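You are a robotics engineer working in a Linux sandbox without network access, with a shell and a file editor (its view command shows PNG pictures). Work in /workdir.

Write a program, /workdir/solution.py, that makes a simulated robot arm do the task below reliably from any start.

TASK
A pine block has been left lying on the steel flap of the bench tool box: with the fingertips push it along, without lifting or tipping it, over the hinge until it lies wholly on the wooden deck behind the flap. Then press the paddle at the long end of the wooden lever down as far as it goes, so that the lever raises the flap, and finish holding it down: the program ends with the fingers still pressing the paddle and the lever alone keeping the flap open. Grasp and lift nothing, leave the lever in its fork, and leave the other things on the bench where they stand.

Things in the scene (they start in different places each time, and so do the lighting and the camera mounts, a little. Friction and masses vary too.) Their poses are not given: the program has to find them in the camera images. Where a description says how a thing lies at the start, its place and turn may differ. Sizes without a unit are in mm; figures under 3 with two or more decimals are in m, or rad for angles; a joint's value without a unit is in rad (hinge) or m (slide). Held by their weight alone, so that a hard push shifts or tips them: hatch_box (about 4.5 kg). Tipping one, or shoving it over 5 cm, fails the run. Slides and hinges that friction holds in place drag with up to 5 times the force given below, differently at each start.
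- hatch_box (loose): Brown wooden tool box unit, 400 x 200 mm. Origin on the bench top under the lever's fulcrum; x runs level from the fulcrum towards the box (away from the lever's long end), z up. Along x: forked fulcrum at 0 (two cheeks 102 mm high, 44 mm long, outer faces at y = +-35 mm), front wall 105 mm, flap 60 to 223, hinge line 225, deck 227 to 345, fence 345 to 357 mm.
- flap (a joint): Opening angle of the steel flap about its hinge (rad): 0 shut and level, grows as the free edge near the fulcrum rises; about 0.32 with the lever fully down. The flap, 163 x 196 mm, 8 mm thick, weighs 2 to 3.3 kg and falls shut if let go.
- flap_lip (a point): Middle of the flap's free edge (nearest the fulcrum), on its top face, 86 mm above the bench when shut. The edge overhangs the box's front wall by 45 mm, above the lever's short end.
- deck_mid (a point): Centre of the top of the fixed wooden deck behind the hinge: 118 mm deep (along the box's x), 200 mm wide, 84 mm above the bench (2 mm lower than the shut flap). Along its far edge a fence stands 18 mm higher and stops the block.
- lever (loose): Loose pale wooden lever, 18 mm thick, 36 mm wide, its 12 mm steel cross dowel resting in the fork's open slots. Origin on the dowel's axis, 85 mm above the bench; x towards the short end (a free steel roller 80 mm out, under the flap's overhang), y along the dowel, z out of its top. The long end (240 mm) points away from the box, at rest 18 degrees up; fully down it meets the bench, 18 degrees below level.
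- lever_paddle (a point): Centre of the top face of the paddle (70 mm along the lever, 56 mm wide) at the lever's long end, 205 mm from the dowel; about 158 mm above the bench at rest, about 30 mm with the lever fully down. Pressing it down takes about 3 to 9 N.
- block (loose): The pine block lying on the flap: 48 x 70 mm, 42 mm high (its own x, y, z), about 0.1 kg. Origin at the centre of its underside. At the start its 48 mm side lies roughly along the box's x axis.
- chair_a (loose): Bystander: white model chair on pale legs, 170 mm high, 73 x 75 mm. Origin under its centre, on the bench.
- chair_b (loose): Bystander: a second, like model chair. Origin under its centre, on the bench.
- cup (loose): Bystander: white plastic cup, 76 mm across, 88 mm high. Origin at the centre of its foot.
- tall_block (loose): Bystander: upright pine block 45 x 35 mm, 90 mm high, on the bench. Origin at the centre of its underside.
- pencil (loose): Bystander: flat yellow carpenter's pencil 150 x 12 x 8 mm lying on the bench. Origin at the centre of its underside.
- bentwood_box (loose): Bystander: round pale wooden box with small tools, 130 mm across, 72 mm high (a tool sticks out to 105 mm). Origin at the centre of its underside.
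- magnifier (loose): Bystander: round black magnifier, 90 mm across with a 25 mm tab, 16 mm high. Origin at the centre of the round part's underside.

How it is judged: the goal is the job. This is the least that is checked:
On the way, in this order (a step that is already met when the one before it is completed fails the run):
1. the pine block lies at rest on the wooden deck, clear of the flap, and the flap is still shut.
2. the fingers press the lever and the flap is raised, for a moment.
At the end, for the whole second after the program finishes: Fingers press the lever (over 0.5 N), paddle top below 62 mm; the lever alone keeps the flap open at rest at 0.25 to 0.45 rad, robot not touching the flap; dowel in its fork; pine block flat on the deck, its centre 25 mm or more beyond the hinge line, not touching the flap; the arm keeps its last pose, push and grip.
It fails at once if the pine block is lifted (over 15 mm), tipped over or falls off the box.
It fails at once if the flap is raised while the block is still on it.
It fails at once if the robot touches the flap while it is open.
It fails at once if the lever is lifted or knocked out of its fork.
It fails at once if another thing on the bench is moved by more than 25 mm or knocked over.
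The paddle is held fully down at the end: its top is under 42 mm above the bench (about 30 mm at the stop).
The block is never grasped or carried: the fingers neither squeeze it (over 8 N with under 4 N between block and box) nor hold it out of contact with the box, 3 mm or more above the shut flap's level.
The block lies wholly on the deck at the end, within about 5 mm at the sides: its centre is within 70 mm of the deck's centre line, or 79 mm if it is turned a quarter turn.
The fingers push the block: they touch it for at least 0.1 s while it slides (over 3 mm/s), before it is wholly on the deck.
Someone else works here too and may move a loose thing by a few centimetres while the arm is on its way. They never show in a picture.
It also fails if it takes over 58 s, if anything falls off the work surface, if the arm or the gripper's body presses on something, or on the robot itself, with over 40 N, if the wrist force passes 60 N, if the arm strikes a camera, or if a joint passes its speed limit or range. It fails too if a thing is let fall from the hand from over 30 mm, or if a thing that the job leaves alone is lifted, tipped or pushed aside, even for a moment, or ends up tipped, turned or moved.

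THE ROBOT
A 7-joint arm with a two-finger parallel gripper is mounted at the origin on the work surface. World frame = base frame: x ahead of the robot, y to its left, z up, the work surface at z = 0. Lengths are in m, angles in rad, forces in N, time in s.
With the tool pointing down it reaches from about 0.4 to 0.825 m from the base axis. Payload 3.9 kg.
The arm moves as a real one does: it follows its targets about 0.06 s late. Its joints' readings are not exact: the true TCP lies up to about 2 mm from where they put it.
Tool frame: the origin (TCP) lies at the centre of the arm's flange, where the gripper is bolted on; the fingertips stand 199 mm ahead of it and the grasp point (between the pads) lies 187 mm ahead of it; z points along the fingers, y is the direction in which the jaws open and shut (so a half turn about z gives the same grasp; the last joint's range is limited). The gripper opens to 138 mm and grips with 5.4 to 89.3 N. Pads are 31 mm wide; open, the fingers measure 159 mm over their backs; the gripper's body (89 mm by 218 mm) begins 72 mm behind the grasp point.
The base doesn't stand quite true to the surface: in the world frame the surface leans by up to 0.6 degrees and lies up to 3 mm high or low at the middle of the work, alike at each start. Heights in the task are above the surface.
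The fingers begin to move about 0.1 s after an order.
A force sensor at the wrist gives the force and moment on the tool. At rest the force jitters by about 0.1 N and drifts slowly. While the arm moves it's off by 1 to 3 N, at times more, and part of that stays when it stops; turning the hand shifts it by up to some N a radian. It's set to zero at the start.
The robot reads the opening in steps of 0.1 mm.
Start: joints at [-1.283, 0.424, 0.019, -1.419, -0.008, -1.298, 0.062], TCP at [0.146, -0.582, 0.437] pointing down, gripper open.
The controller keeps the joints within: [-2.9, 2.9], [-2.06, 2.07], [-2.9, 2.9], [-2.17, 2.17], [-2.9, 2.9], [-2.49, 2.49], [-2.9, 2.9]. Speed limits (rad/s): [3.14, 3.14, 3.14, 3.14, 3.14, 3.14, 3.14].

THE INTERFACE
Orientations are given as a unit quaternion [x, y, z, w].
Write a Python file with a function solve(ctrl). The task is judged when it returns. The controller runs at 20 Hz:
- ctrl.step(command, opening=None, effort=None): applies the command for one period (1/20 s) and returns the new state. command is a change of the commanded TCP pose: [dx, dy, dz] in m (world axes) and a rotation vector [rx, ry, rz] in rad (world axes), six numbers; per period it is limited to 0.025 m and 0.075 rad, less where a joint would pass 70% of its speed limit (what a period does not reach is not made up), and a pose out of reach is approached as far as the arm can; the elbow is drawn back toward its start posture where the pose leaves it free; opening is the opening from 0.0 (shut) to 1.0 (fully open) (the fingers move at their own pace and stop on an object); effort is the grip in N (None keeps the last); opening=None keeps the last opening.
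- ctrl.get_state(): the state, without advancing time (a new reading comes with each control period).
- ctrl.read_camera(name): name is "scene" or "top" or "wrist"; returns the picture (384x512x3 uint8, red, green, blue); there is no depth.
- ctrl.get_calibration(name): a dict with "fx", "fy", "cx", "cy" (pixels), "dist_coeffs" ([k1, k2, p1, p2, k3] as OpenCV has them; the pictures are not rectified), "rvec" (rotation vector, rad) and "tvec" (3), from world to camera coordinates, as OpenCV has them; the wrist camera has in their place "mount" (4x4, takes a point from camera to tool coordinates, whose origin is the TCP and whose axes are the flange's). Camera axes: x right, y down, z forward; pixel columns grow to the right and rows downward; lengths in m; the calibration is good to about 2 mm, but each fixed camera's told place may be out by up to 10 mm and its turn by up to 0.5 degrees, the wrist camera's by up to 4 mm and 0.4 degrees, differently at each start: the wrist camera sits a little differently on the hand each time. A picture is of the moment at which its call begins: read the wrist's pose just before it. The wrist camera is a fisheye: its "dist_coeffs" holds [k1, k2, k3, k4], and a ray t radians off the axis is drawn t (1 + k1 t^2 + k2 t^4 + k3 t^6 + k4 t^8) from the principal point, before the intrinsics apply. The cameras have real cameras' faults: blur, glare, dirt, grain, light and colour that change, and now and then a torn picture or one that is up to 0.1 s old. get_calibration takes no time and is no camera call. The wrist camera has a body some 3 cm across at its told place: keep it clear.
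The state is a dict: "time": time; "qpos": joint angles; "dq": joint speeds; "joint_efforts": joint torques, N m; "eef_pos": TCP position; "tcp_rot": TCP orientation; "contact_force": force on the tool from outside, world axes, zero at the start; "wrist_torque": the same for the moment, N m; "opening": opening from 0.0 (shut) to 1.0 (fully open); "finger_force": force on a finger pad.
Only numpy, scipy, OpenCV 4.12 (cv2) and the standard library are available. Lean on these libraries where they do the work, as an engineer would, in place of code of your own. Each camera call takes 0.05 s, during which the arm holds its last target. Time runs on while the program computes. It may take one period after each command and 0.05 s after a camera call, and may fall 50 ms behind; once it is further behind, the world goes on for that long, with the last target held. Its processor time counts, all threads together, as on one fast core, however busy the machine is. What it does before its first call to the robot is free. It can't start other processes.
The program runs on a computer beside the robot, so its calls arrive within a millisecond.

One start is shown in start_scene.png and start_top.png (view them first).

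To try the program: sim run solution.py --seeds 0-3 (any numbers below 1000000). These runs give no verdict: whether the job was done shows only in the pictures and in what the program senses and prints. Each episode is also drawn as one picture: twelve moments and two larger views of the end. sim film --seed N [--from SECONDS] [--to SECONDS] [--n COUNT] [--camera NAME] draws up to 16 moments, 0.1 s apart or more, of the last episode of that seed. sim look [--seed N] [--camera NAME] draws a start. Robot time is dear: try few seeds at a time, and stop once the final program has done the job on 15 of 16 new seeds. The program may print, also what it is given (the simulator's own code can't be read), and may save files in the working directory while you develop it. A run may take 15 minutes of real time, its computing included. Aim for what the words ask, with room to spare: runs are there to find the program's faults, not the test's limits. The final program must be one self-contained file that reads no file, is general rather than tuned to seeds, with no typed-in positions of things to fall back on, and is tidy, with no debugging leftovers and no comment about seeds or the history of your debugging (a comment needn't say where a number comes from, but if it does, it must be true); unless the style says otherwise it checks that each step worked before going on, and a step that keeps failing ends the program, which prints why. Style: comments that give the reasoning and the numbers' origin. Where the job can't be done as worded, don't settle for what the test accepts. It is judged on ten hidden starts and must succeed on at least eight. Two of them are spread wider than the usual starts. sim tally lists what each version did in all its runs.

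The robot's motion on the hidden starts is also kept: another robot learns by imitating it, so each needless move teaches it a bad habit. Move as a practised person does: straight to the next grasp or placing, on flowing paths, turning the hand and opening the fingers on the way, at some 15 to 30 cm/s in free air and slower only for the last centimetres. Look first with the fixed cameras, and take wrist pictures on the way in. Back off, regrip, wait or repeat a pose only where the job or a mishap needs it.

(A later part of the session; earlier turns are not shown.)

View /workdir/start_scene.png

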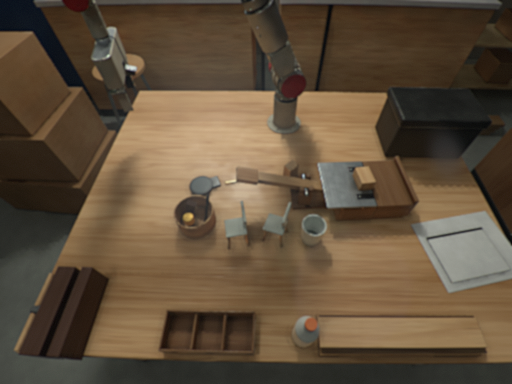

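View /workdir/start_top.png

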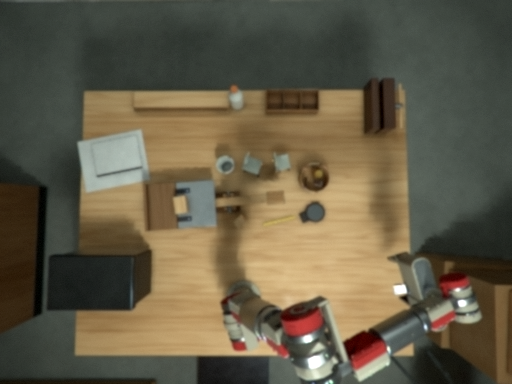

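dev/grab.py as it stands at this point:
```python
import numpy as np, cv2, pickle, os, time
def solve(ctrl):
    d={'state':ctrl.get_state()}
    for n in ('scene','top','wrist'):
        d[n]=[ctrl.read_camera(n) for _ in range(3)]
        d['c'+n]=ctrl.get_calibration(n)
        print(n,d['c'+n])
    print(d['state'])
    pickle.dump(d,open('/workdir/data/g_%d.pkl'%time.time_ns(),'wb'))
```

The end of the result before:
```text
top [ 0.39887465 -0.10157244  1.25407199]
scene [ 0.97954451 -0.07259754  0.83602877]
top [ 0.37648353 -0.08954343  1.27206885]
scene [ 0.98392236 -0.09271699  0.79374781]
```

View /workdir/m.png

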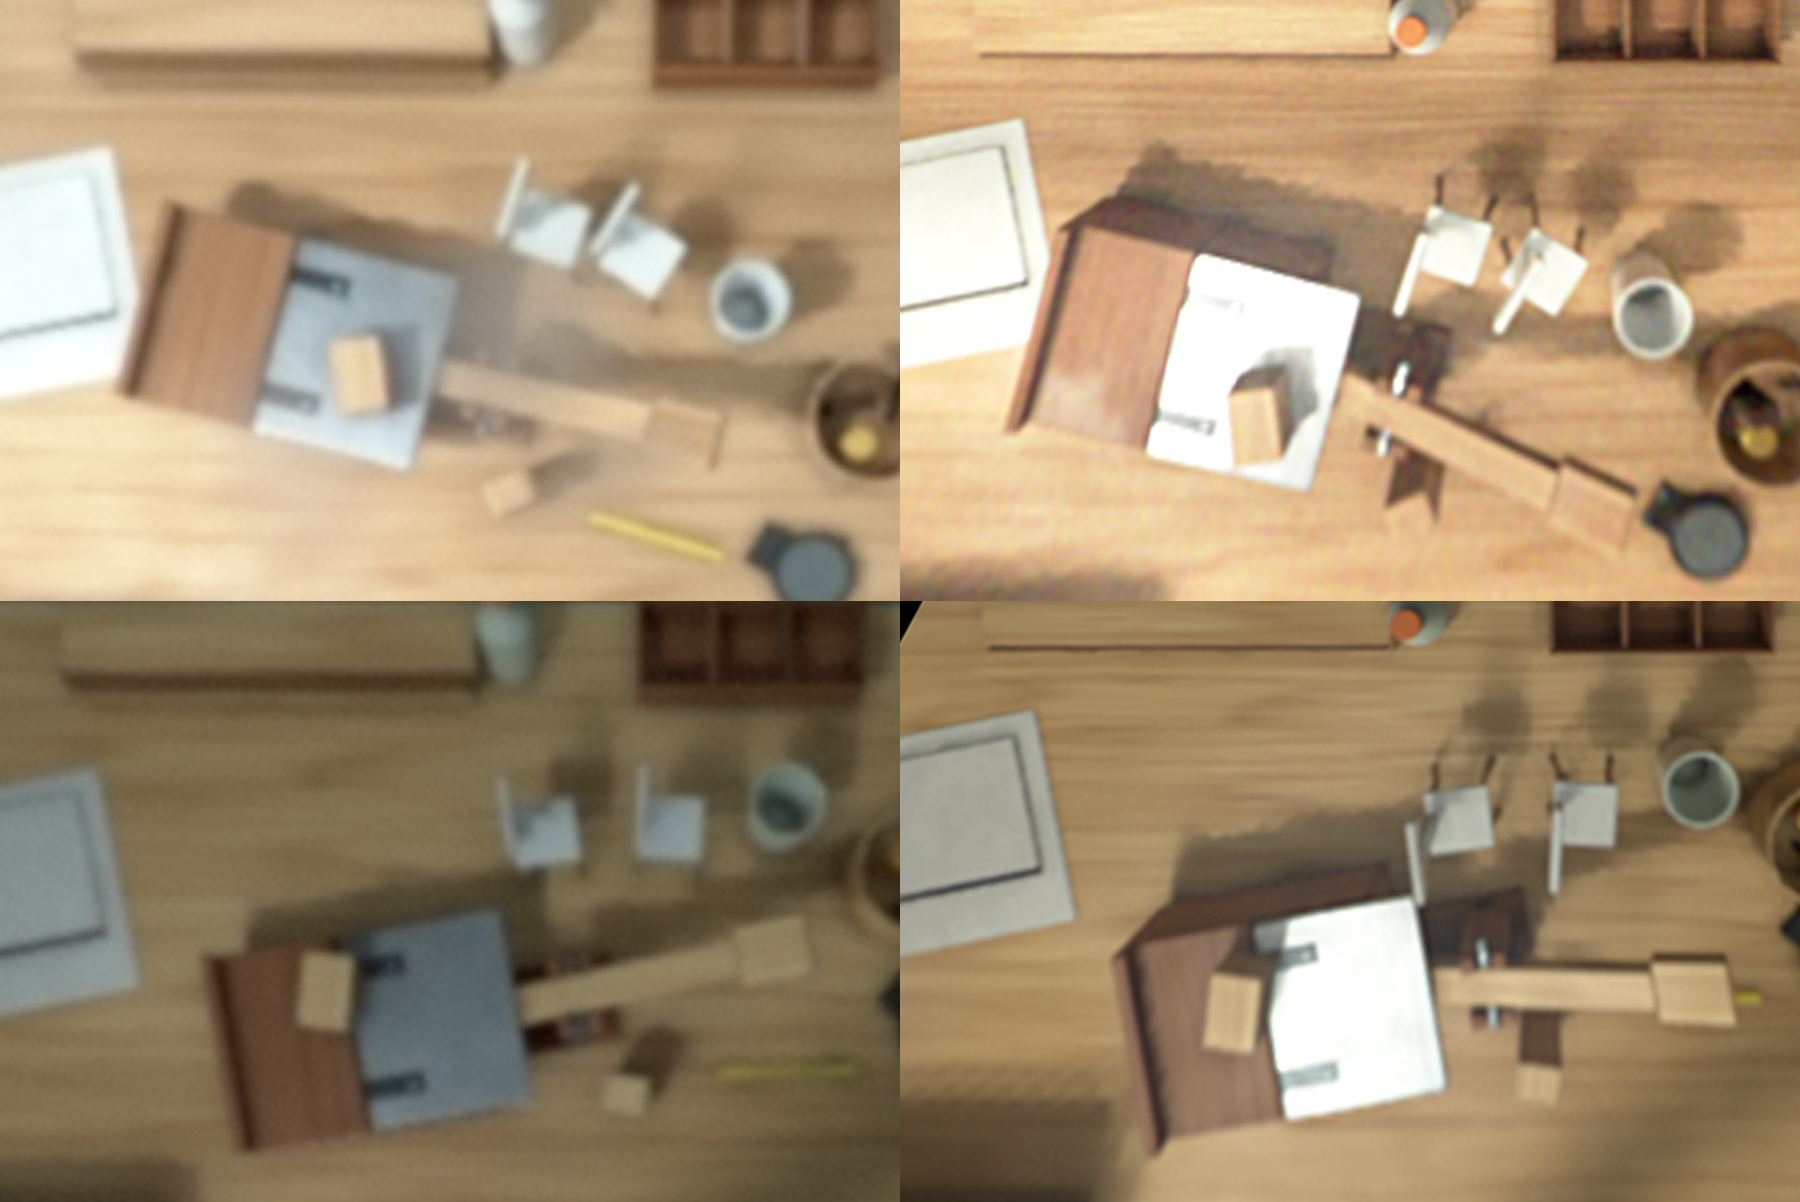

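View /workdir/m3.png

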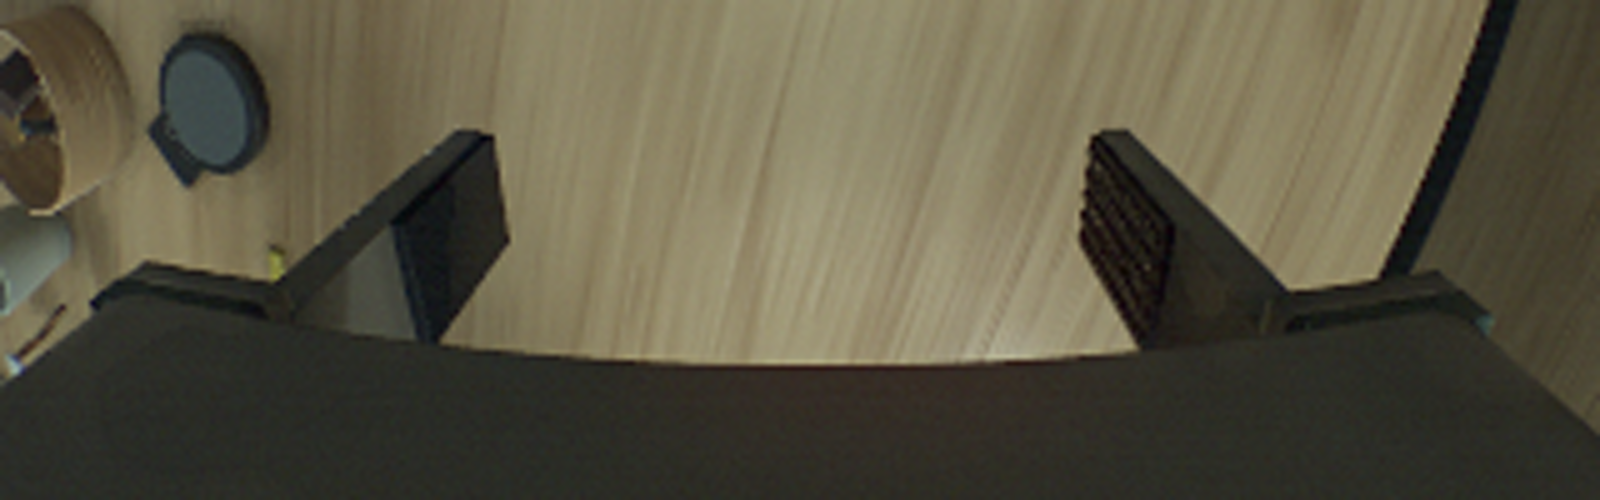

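```bash
cd /workdir; cat > dev/grab.py <<'E'
import numpy as np, cv2, pickle, os, time
def solve(ctrl):
    d={'state':ctrl.get_state()}
    for n in ('scene','top'):
        d[n]=[ctrl.read_camera(n) for _ in range(2)]
        d['c'+n]=ctrl.get_calibration(n)
    f='/workdir/data/g_%d.pkl'%time.time_ns()
    pickle.dump(d,open(f,'wb')); print(f)
E
sim run dev/grab.py --seeds 2-19 > grab.log; python3 - <<'E'
import re,os,glob
old=sorted(glob.glob('data/g_*'))[:2]
for i,f in enumerate(old): os.rename(f,'data/s%03d.pkl'%i)
for s,f in re.findall(r'seed (\d+): ran.*?(/workdir/data/g_\d+.pkl)',open('grab.log').read(),re.S): os.rename(f,'data/s%03d.pkl'%int(s))
E
ls data; tail -5 grab.log; python3 -c "
import cv2,pickle,glob,numpy as np
ims=[pickle.load(open(f,'rb'))['scene'][0][100:300,130:470,::-1] for f in sorted(glob.glob('data/s*'))]
cv2.imwrite('m.png',cv2.resize(np.vstack([np.hstack(ims[i*4:i*4+4]) for i in range(5)]),None,fx=1.5,fy=1.5))"
```

View /workdir/m.png

```text
s000.pkl
s001.pkl
s002.pkl
s003.pkl
s004.pkl
s005.pkl
s006.pkl
s007.pkl
s008.pkl
s009.pkl
s010.pkl
s011.pkl
s012.pkl
s013.pkl
s014.pkl
s015.pkl
s016.pkl
s017.pkl
s018.pkl
s019.pkl
seed 19: ran (1.5 s)
  peaks (forces smoothed over 0.04 s; joint_speed as a share of its limit): {'wrist_N': 2.75, 'joint_speed': 0.02}
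  printed:
    /workdir/data/g_1799215857200557535.pkl
18 run
```

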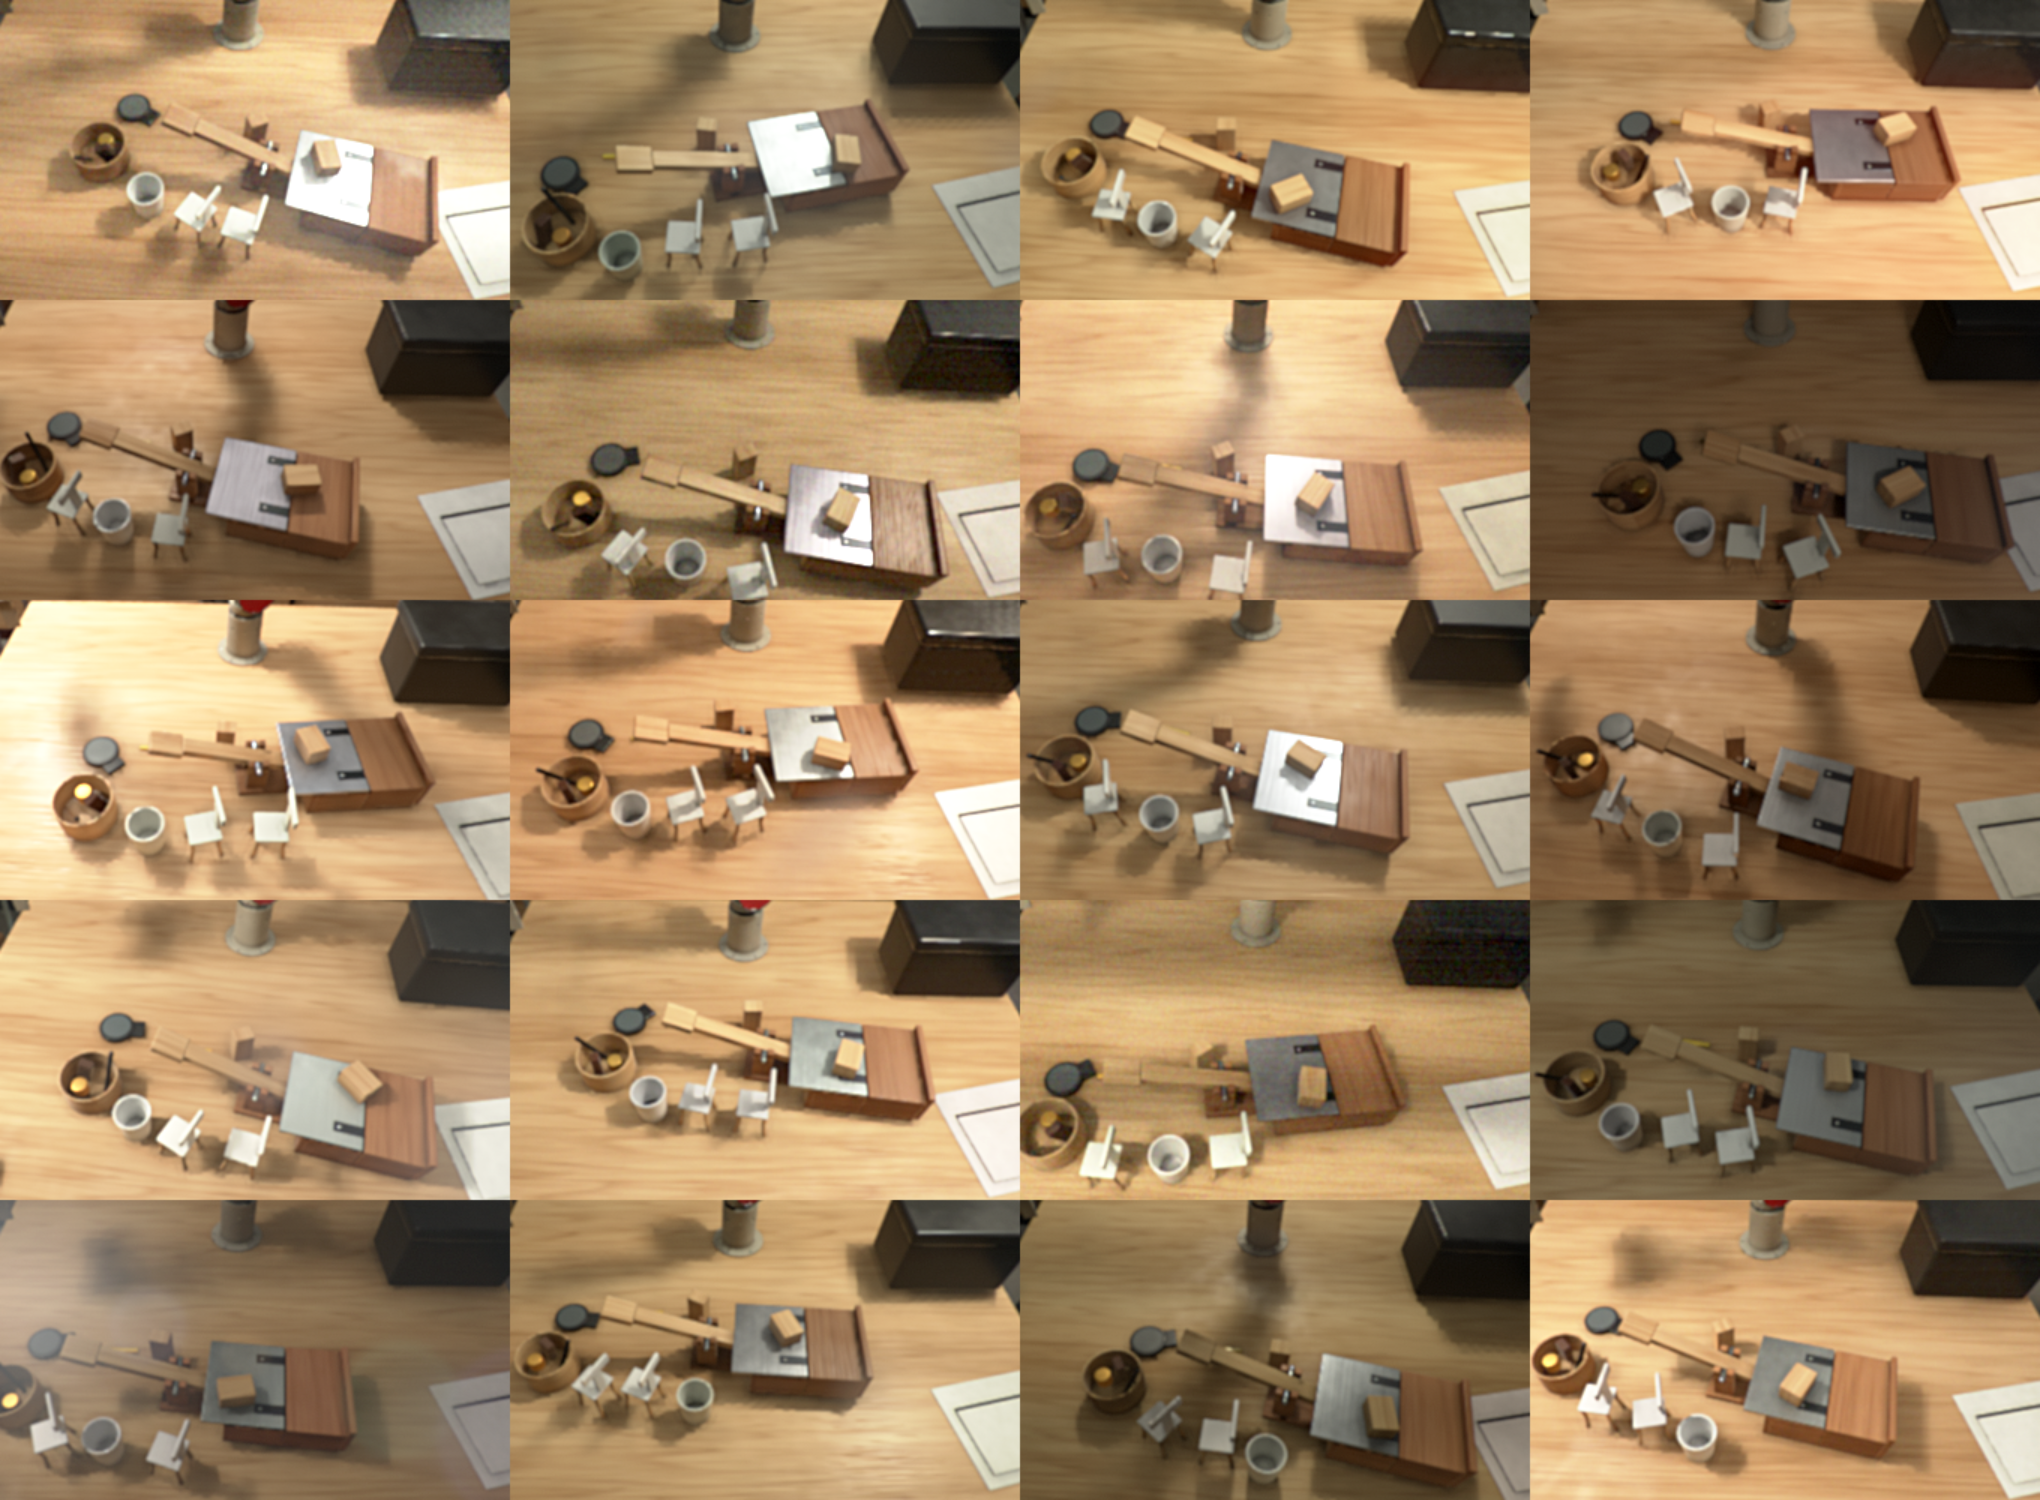

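```bash
cd /workdir; cat > dev/feat.py <<'E'
import cv2,pickle,glob,numpy as np
exec(open('dev/ortho.py').read().split('r=[]')[0])
rows=[]
for s in (0,1,5,8,9,11,14,16):
    d=pickle.load(open('data/s%03d.pkl'%s,'rb'))
    row=[]
    for n in ('top','scene'):
        o=ortho(d[n][0].astype('f4'),d['c'+n],.086,x0=.35,x1=.85,y0=-.1,y1=.55,res=.0025).clip(0)
        m=np.median(o,(0,1))
        l=np.log(o+.1*m.mean()); l-=np.median(l,(0,1))
        row+=[(o*140/m.mean())[...,::-1]]+[np.repeat((128+a)[...,None],3,2) for a in (100*l.mean(2),180*(l[...,0]-l[...,2]),400*(l[...,1]-l[...,0]))]
    rows.append(np.hstack(row))
cv2.imwrite('m.png',np.vstack(rows).clip(0,255).astype('u1'))
E
python3 dev/feat.py
```

View /workdir/m.png

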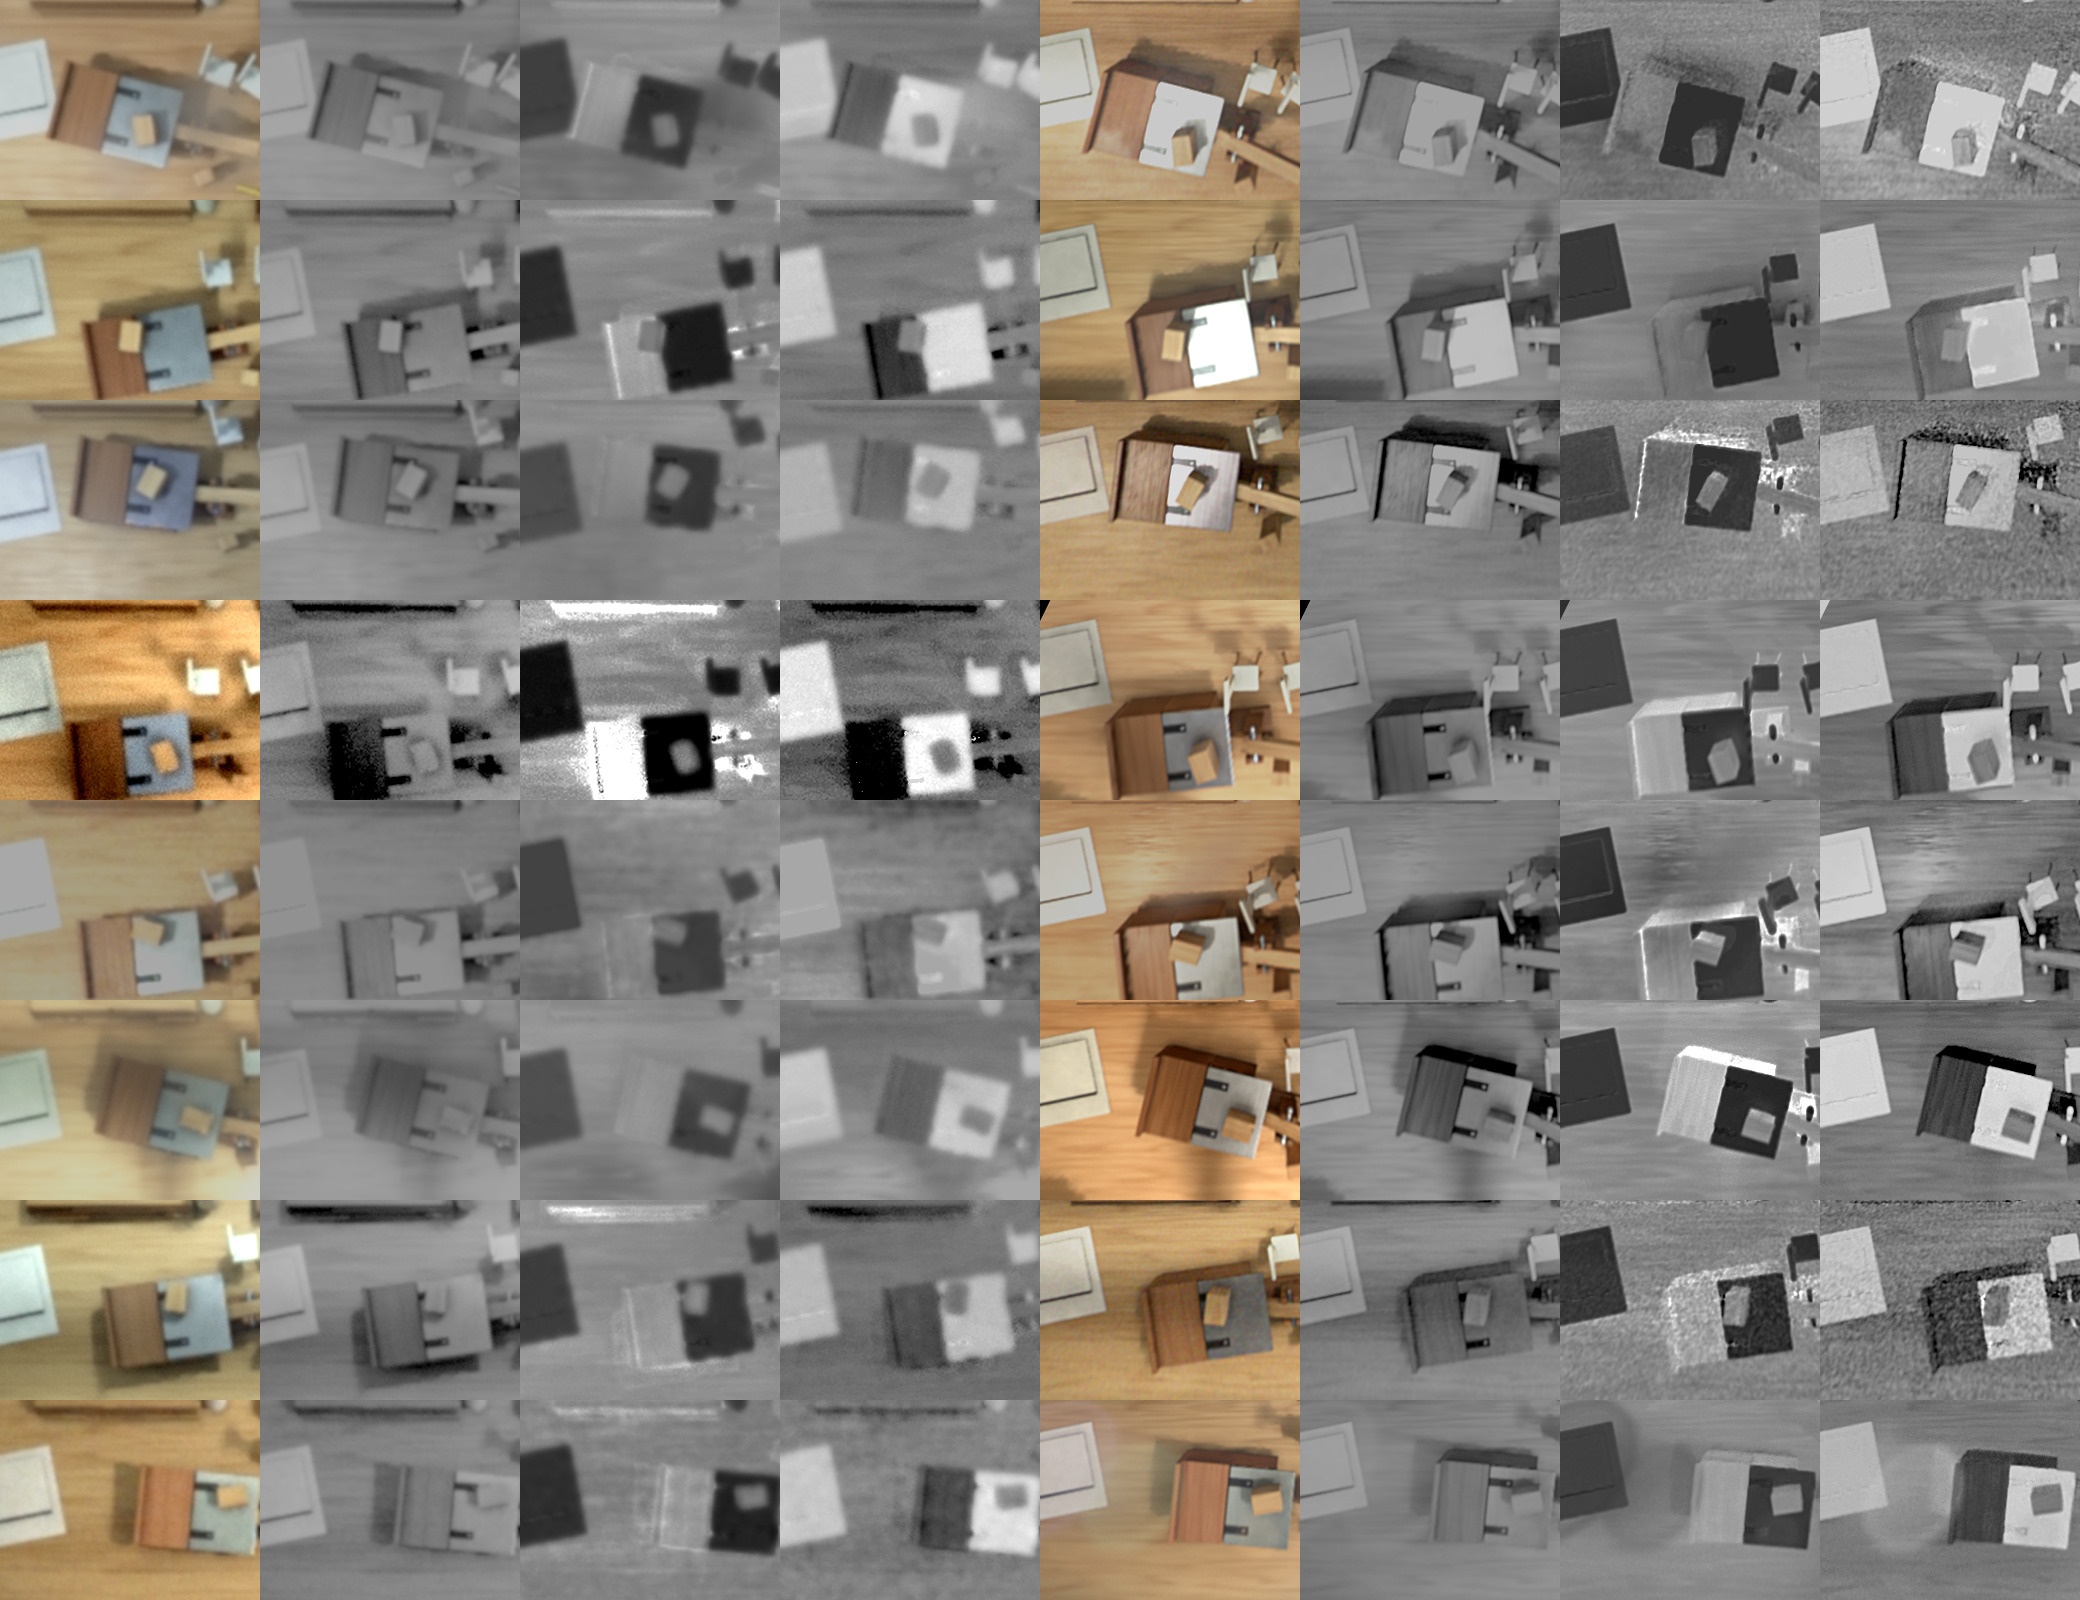

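```bash
cd /workdir; cat > dev/vis.py <<'E'
import cv2
import numpy as np
from scipy.spatial.transform import Rotation
cv2.setNumThreads(1)

FLAP_X, FLAP_HALF, FLAP_Z = (0.060, 0.223), 0.098, 0.086
DECK_X, DECK_HALF, DECK_Z = (0.227, 0.345), 0.100, 0.084
FENCE_END, FENCE_Z = 0.357, 0.102
BLOCK_HALF, BLOCK_HEIGHT = np.array([0.024, 0.035]), 0.042
TOP_Z = 0.085

def frame(x, y, z, yaw):
    T = np.eye(4)
    c, s = np.cos(yaw), np.sin(yaw)
    T[:2, :2] = [[c, -s], [s, c]]
    T[:3, 3] = x, y, z
    return T

def apply(T, p):
    return np.asarray(p) @ T[:3, :3].T + T[:3, 3]

class View:
    def __init__(self, image, calib, state=None):
        self.image=image
        self.K = np.array([[calib["fx"], 0, calib["cx"]], [0, calib["fy"], calib["cy"]], [0, 0, 1]])
        self.dist = np.asarray(calib["dist_coeffs"], float)
        self.fisheye = "mount" in calib
        T = np.eye(4)
        if self.fisheye:
            T[:3, :3], T[:3, 3] = Rotation.from_quat(state["tcp_rot"]).as_matrix(), state["eef_pos"]
            self.tool = T
            self.from_world = np.linalg.inv(T @ calib["mount"])
        else:
            T[:3, :3], T[:3, 3] = Rotation.from_rotvec(np.ravel(calib["rvec"])).as_matrix(), np.ravel(calib["tvec"])
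            self.from_world = T
        self.centre = np.linalg.inv(self.from_world)[:3, 3]
        smooth = cv2.GaussianBlur(image.astype(np.float32), (0, 0), 0.7)
        log = cv2.log(smooth + np.float32(2 + 0.08 * image[::8, ::8].mean()))
        self.hue = log[..., 1] - log[..., 0]
        self.light = log[..., 1].copy()

    def maps(self, T, origin, cell, size):
        M = self.from_world @ T
        H = np.column_stack([M[:3, 0] * cell, M[:3, 1] * cell, apply(M, origin)])
        make = cv2.fisheye.initUndistortRectifyMap if self.fisheye else cv2.initUndistortRectifyMap
        return make(self.K, self.dist, np.linalg.inv(H), np.eye(3), size, cv2.CV_32FC1)

    def plan(self, channel, T, origin, cell, size):
        return cv2.remap(channel, *self.maps(T, origin, cell, size), cv2.INTER_LINEAR, borderValue=np.nan)

    def project(self, P):
        p = apply(self.from_world, P).reshape(-1, 1, 3)
        if self.fisheye:
            uv = cv2.fisheye.distortPoints(p[..., :2] / np.maximum(p[..., 2:], 1e-3), self.K, self.dist)
        else:
            uv = cv2.projectPoints(p, np.zeros(3), np.zeros(3), self.K, self.dist)[0]
        return uv.reshape(*np.shape(P)[:-1], 2).astype(np.float32)

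def box_template(cell, yaw, margin=0.03):
    n = int(0.23 / cell)
    g = np.arange(-n, n + 1) * cell
    gx, gy = np.meshgrid(g, g)
    x = 0.2 + gx * np.cos(yaw) + gy * np.sin(yaw)
    y = np.abs(gy * np.cos(yaw) - gx * np.sin(yaw))
    mask = (x > FLAP_X[0] - margin) & (x < FENCE_END + margin) & (y < DECK_HALF + margin)
    t = np.where((x > FLAP_X[0]) & (x < FENCE_END) & (y < DECK_HALF), np.where(x < 0.225, 1.0, -0.7), 0.0)
    return t.astype(np.float32), mask.astype(np.float32), n

def search_box(views):
    cell=0.01
    origin=np.array([0.05,-0.8,TOP_Z]); size=(105,160)
    plans=[]
    for v in views:
        p=v.plan(v.hue,np.eye(4),origin,cell,size)
        p=np.nan_to_num(p-np.nanmedian(p[40:120,25:80]))
        plans.append(np.clip(p,-.3,.3))
    p=np.mean(plans,0)
    res=[]
    for yaw in np.radians(np.arange(-180,180,6)):
        t,m,n=box_template(cell,yaw)
        s=cv2.matchTemplate(p,t,cv2.TM_CCOEFF_NORMED,mask=m)
        s=np.nan_to_num(s,posinf=0)
        _,val,_,loc=cv2.minMaxLoc(s)
        c=origin[:2]+(np.array(loc)+n)*cell-0.2*np.array([np.cos(yaw),np.sin(yaw)])
        res.append((val,c[0],c[1],yaw))
    res.sort(reverse=True)
    return res
E
cat > dev/t1.py <<'E'
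import sys,pickle,glob,time; sys.path.insert(0,'dev')
from vis import *
for f in sorted(glob.glob('data/s0*')):
    d=pickle.load(open(f,'rb'))
    vs=[View(d[n][0],d['c'+n]) for n in ('top','scene')]
    out=[]
    for vv in (vs,vs[:1],vs[1:]):
        t=time.time(); r=search_box(vv); t=time.time()-t
        b=r[0]; o=[q for q in r if np.hypot(q[1]-b[1],q[2]-b[2])>.1][0]
        out.append('%.2f (%.2f) %.3f %.3f %4.0f'%(b[0],o[0],b[1],b[2],np.degrees(b[3])))
    print(f,' | '.join(out),round(t,3))
E
python3 dev/t1.py
```

```text
data/s000.pkl 0.87 (0.82) 0.498 0.060   72 | 0.88 (0.82) 0.518 0.054   78 | 0.81 (0.79) 0.488 0.060   72 0.381
data/s001.pkl 0.91 (0.85) 0.522 -0.026  102 | 0.91 (0.84) 0.512 -0.026  102 | 0.87 (0.81) 0.511 -0.039   96 0.376
data/s002.pkl 0.85 (0.79) 0.548 -0.066   78 | 0.88 (0.80) 0.558 -0.066   78 | 0.78 (0.75) 0.776 0.532 -168 0.388
data/s003.pkl 0.81 (0.79) 0.470 0.020   90 | 0.83 (0.79) 0.470 0.010   90 | 0.78 (0.75) 0.560 0.458   18 0.393
data/s004.pkl 0.91 (0.81) 0.508 -0.096   78 | 0.91 (0.84) 0.518 -0.096   78 | 0.85 (0.82) 0.508 -0.096   78 0.394
data/s005.pkl 0.81 (0.79) 0.520 0.488   18 | 0.91 (0.82) 0.619 0.001   84 | 0.80 (0.79) 0.550 0.468   18 0.387
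data/s006.pkl 0.90 (0.82) 0.589 -0.049   84 | 0.91 (0.82) 0.579 -0.049   84 | 0.85 (0.82) 0.589 -0.049   84 0.334
data/s007.pkl 0.84 (0.84) 0.641 0.659  -96 | 0.85 (0.83) 0.569 0.061   84 | 0.81 (0.78) 0.682 0.656 -102 0.401
data/s008.pkl 0.89 (0.82) 0.481 0.021   96 | 0.91 (0.80) 0.481 0.021   96 | 0.79 (0.78) 0.658 0.616  -78 0.403
data/s009.pkl 0.81 (0.80) 0.439 0.269  -84 | 0.86 (0.81) 0.481 -0.009   96 | 0.80 (0.80) 0.769 0.521 -174 0.403
data/s010.pkl 0.89 (0.81) 0.538 -0.056   78 | 0.92 (0.81) 0.538 -0.056   78 | 0.83 (0.81) 0.538 -0.046   78 0.405
data/s011.pkl 0.87 (0.83) 0.538 -0.066   78 | 0.90 (0.83) 0.538 -0.056   78 | 0.82 (0.81) 0.538 -0.066   78 0.409
data/s012.pkl 0.90 (0.82) 0.569 0.021   84 | 0.90 (0.83) 0.569 0.031   84 | 0.83 (0.79) 0.548 0.024   78 0.401
data/s013.pkl 0.82 (0.79) 0.459 0.031   84 | 0.82 (0.79) 0.598 0.646  -78 | 0.78 (0.76) 0.459 0.031   84 0.418
data/s014.pkl 0.90 (0.78) 0.571 -0.079   96 | 0.89 (0.81) 0.571 -0.079   96 | 0.84 (0.81) 0.571 -0.079   96 0.428
data/s015.pkl 0.90 (0.79) 0.568 -0.036   78 | 0.92 (0.79) 0.568 -0.026   78 | 0.85 (0.80) 0.568 -0.036   78 0.445
data/s016.pkl 0.90 (0.80) 0.559 -0.139   84 | 0.91 (0.80) 0.549 -0.149   84 | 0.86 (0.81) 0.569 -0.139   84 0.462
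data/s017.pkl 0.86 (0.81) 0.419 -0.089   84 | 0.90 (0.82) 0.419 -0.079   84 | 0.82 (0.81) 0.776 0.532 -168 0.375
data/s018.pkl 0.90 (0.82) 0.568 0.044   78 | 0.91 (0.82) 0.568 0.044   78 | 0.84 (0.80) 0.568 0.044   78 0.447
data/s019.pkl 0.88 (0.80) 0.518 -0.096   78 | 0.90 (0.81) 0.528 -0.086   78 | 0.83 (0.81) 0.508 -0.096   78 0.37
```

```bash
cd /workdir; python3 - <<'E'
s=open('dev/vis.py').read()
s=s[:s.index('def box_template')]
s+='''
def edge(a, b, towards, step=0.008):
    a, b = np.array(a, float), np.array(b, float)
    n = max(2, round(np.linalg.norm(b - a) / step))
    P = a + ((np.arange(n) + 0.5) / n)[:, None] * (b - a)
    return np.hstack([P, np.tile([*towards, 0.0], (n, 1))])

x0, x1 = FLAP_X
BOX_EDGES = np.vstack([
    edge((x0, -FLAP_HALF, FLAP_Z), (x0, FLAP_HALF, FLAP_Z), (1, 0)),
    edge((x1, -FLAP_HALF, FLAP_Z), (x1, FLAP_HALF, FLAP_Z), (-1, 0)),
    *[edge((x0, s * FLAP_HALF, FLAP_Z), (x1, s * FLAP_HALF, FLAP_Z), (0, -s)) for s in (1, -1)],
    *[edge((DECK_X[0], s * DECK_HALF, DECK_Z), (DECK_X[1], s * DECK_HALF, DECK_Z), (0, s)) for s in (1, -1)],
    edge((FENCE_END, -DECK_HALF, FENCE_Z), (FENCE_END, DECK_HALF, FENCE_Z), (1, 0)),
])
MID=np.array([.2,0,0])

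def slope_field(plan, blur):
    plan = cv2.GaussianBlur(plan, (5, 5), blur)
    g = np.nan_to_num(np.dstack([cv2.Sobel(plan, -1, 1, 0, scale=1 / 8), cv2.Sobel(plan, -1, 0, 1, scale=1 / 8)]))
    return g / np.sqrt((g ** 2).sum(2, keepdims=True) + 0.02 ** 2)

def search_box(views):
    cell=0.008
    origin=np.array([0.05,-0.8,TOP_Z]); size=(130,200)
    F=np.mean([slope_field(v.plan(v.hue,np.eye(4),origin,cell,size),1.) for v in views],0)
    res=[]
    n=int(.19/cell)+1
    for yaw in np.radians(np.arange(-180,180,4)):
        R=frame(0,0,0,yaw)
        ij=np.rint(apply(R,BOX_EDGES[:,:3]-MID)[:,:2]/cell).astype(int)+n
        t=np.zeros((2*n+1,2*n+1,2),'f4')
        np.add.at(t,(ij[:,1],ij[:,0]),apply(R,BOX_EDGES[:,3:])[:,:2]/len(ij))
        s=cv2.matchTemplate(F,t,cv2.TM_CCORR)
        _,val,_,loc=cv2.minMaxLoc(s)
        c=origin[:2]+(np.array(loc)+n)*cell-apply(R,MID)[:2]
        res.append((val,c[0],c[1],yaw))
    res.sort(reverse=True)
    return res
'''
open('dev/vis.py','w').write(s)
E
python3 dev/t1.py
```

```text
data/s000.pkl 0.71 (0.53) 0.492 0.066   72 | 0.84 (0.59) 0.514 0.062   76 | 0.68 (0.60) 0.490 0.070   76 0.479
data/s001.pkl 0.76 (0.61) 0.517 -0.029  100 | 0.88 (0.67) 0.509 -0.021  100 | 0.67 (0.60) 0.525 -0.029  100 0.431
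data/s002.pkl 0.78 (0.63) 0.554 -0.066   76 | 0.85 (0.63) 0.567 -0.069   80 | 0.73 (0.73) 0.540 -0.062   72 0.44
data/s003.pkl 0.68 (0.59) 0.481 0.024   92 | 0.77 (0.63) 0.473 0.016   92 | 0.62 (0.60) 0.481 0.024   92 0.465
data/s004.pkl 0.76 (0.63) 0.506 -0.098   76 | 0.84 (0.63) 0.506 -0.098   76 | 0.68 (0.65) 0.511 -0.093   80 0.427
data/s005.pkl 0.72 (0.60) 0.613 0.009   84 | 0.77 (0.57) 0.621 0.009   84 | 0.70 (0.69) 0.615 0.011   80 0.402
data/s006.pkl 0.75 (0.58) 0.581 -0.039   84 | 0.86 (0.63) 0.581 -0.047   84 | 0.71 (0.56) 0.583 -0.037   80 0.432
data/s007.pkl 0.81 (0.62) 0.551 0.083   80 | 0.85 (0.67) 0.551 0.075   80 | 0.80 (0.61) 0.551 0.083   80 0.436
data/s008.pkl 0.82 (0.70) 0.487 0.017   96 | 0.93 (0.71) 0.479 0.017   96 | 0.73 (0.72) 0.461 0.295  -84 0.401
data/s009.pkl 0.71 (0.58) 0.479 -0.007   96 | 0.78 (0.57) 0.487 -0.007   96 | 0.71 (0.70) 0.463 -0.007   96 0.365
data/s010.pkl 0.75 (0.62) 0.543 -0.045   80 | 0.87 (0.68) 0.543 -0.053   80 | 0.68 (0.62) 0.532 -0.038   72 0.446
data/s011.pkl 0.75 (0.64) 0.530 -0.058   76 | 0.78 (0.61) 0.530 -0.058   76 | 0.80 (0.69) 0.532 -0.062   72 0.449
data/s012.pkl 0.78 (0.55) 0.559 0.035   80 | 0.84 (0.59) 0.551 0.035   80 | 0.77 (0.52) 0.559 0.027   80 0.44
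data/s013.pkl 0.56 (0.56) 0.461 0.041   84 | 0.45 (0.43) 0.503 0.327  -96 | 0.75 (0.73) 0.501 0.317 -100 0.366
data/s014.pkl 0.78 (0.61) 0.589 -0.069  100 | 0.76 (0.58) 0.589 -0.069  100 | 0.80 (0.64) 0.583 -0.071   96 0.373
data/s015.pkl 0.80 (0.62) 0.562 -0.026   76 | 0.82 (0.60) 0.562 -0.026   76 | 0.78 (0.63) 0.562 -0.026   76 0.441
data/s016.pkl 0.78 (0.56) 0.557 -0.143   84 | 0.85 (0.61) 0.549 -0.151   84 | 0.80 (0.59) 0.573 -0.135   84 0.438
data/s017.pkl 0.74 (0.65) 0.421 -0.087   84 | 0.83 (0.62) 0.413 -0.079   84 | 0.69 (0.69) 0.449 0.192  -92 0.443
data/s018.pkl 0.81 (0.63) 0.562 0.054   76 | 0.86 (0.59) 0.562 0.054   76 | 0.78 (0.67) 0.578 0.054   76 0.42
data/s019.pkl 0.75 (0.59) 0.514 -0.090   76 | 0.81 (0.57) 0.535 -0.085   80 | 0.74 (0.69) 0.508 -0.086   72 0.439
```

```bash
cd /workdir; python3 - <<'E'
s=open('dev/vis.py').read()
s=s.replace('''    F=np.mean([slope_field(v.plan(v.hue,np.eye(4),origin,cell,size),1.) for v in views],0)
''','''    plans=[v.plan(v.hue,np.eye(4),origin,cell,size) for v in views]
    F=np.mean([np.dstack([slope_field(p,1.),np.nan_to_num(np.tanh((p-np.nanmedian(p[50:150,30:100]))/.08))]) for p in plans],0)
    G=np.mgrid[.07:.35:.02,-.08:.09:.02,0:1].reshape(3,-1).T
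    w=np.where(G[:,0]<.225,1.,-1.); w[w>0]/=(w>0).sum()*2; w[w<0]/=(w<0).sum()*2
''').replace("2*n+1,2),'f4')","2*n+1,3),'f4')").replace("np.add.at(t,(ij[:,1],ij[:,0]),apply(R,BOX_EDGES[:,3:])[:,:2]/len(ij))","""np.add.at(t[...,:2],(ij[:,1],ij[:,0]),.6*apply(R,BOX_EDGES[:,3:])[:,:2]/len(ij))
        ij=np.rint(apply(R,G-MID)[:,:2]/cell).astype(int)+n
        t[ij[:,1],ij[:,0],2]=.4*w""")
open('dev/vis.py','w').write(s)
E
python3 dev/t1.py; python3 -c "
import cv2,pickle,numpy as np
d=pickle.load(open('data/s013.pkl','rb'));cv2.imwrite('m.png',np.hstack(d['top'])[...,::-1])"
```

View /workdir/m.png

```text
data/s000.pkl 0.71 (0.62) 0.500 0.066   72 | 0.83 (0.69) 0.514 0.062   76 | 0.64 (0.59) 0.479 0.071   68 0.583
data/s001.pkl 0.74 (0.55) 0.517 -0.029  100 | 0.87 (0.70) 0.509 -0.021  100 | 0.66 (0.53) 0.517 -0.029  100 0.624
data/s002.pkl 0.80 (0.61) 0.554 -0.066   76 | 0.83 (0.66) 0.567 -0.069   80 | 0.77 (0.68) 0.559 -0.069   80 0.627
data/s003.pkl 0.70 (0.60) 0.481 0.024   92 | 0.77 (0.61) 0.473 0.016   92 | 0.64 (0.61) 0.481 0.024   92 0.587
data/s004.pkl 0.78 (0.60) 0.506 -0.090   76 | 0.83 (0.60) 0.506 -0.090   76 | 0.73 (0.61) 0.498 -0.090   76 0.604
data/s005.pkl 0.65 (0.57) 0.613 0.009   84 | 0.76 (0.53) 0.621 0.009   84 | 0.66 (0.58) 0.653 0.285 -100 0.671
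data/s006.pkl 0.79 (0.57) 0.581 -0.039   84 | 0.86 (0.62) 0.581 -0.047   84 | 0.75 (0.54) 0.583 -0.037   80 0.672
data/s007.pkl 0.80 (0.62) 0.551 0.083   80 | 0.85 (0.72) 0.565 0.073   84 | 0.78 (0.58) 0.551 0.083   80 0.67
data/s008.pkl 0.84 (0.68) 0.487 0.017   96 | 0.94 (0.70) 0.479 0.017   96 | 0.76 (0.68) 0.495 0.017   96 0.664
data/s009.pkl 0.67 (0.59) 0.465 0.000   92 | 0.72 (0.55) 0.473 -0.008   92 | 0.67 (0.65) 0.437 0.271  -84 0.679
data/s010.pkl 0.75 (0.59) 0.543 -0.045   80 | 0.89 (0.64) 0.543 -0.053   80 | 0.67 (0.59) 0.532 -0.038   72 0.709
data/s011.pkl 0.79 (0.59) 0.530 -0.058   76 | 0.78 (0.54) 0.530 -0.050   76 | 0.82 (0.64) 0.532 -0.062   72 0.672
data/s012.pkl 0.80 (0.63) 0.559 0.035   80 | 0.86 (0.71) 0.551 0.035   80 | 0.77 (0.61) 0.559 0.027   80 0.653
data/s013.pkl 0.55 (0.50) 0.461 0.041   84 | 0.44 (0.41) 0.938 -0.310 -104 | 0.78 (0.72) 0.461 0.041   84 0.655
data/s014.pkl 0.80 (0.57) 0.581 -0.069  100 | 0.79 (0.52) 0.589 -0.069  100 | 0.82 (0.63) 0.583 -0.071   96 0.656
data/s015.pkl 0.83 (0.57) 0.562 -0.026   76 | 0.86 (0.66) 0.562 -0.018   76 | 0.82 (0.65) 0.562 -0.026   76 0.642
data/s016.pkl 0.81 (0.51) 0.557 -0.143   84 | 0.88 (0.58) 0.549 -0.151   84 | 0.82 (0.57) 0.573 -0.135   84 0.659
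data/s017.pkl 0.73 (0.62) 0.435 -0.080   88 | 0.81 (0.58) 0.421 -0.079   84 | 0.67 (0.67) 0.429 -0.087   84 0.68
data/s018.pkl 0.84 (0.65) 0.562 0.054   76 | 0.87 (0.66) 0.562 0.054   76 | 0.81 (0.68) 0.578 0.046   76 0.705
data/s019.pkl 0.80 (0.57) 0.514 -0.082   76 | 0.85 (0.56) 0.535 -0.085   80 | 0.79 (0.67) 0.508 -0.086   72 0.692
```

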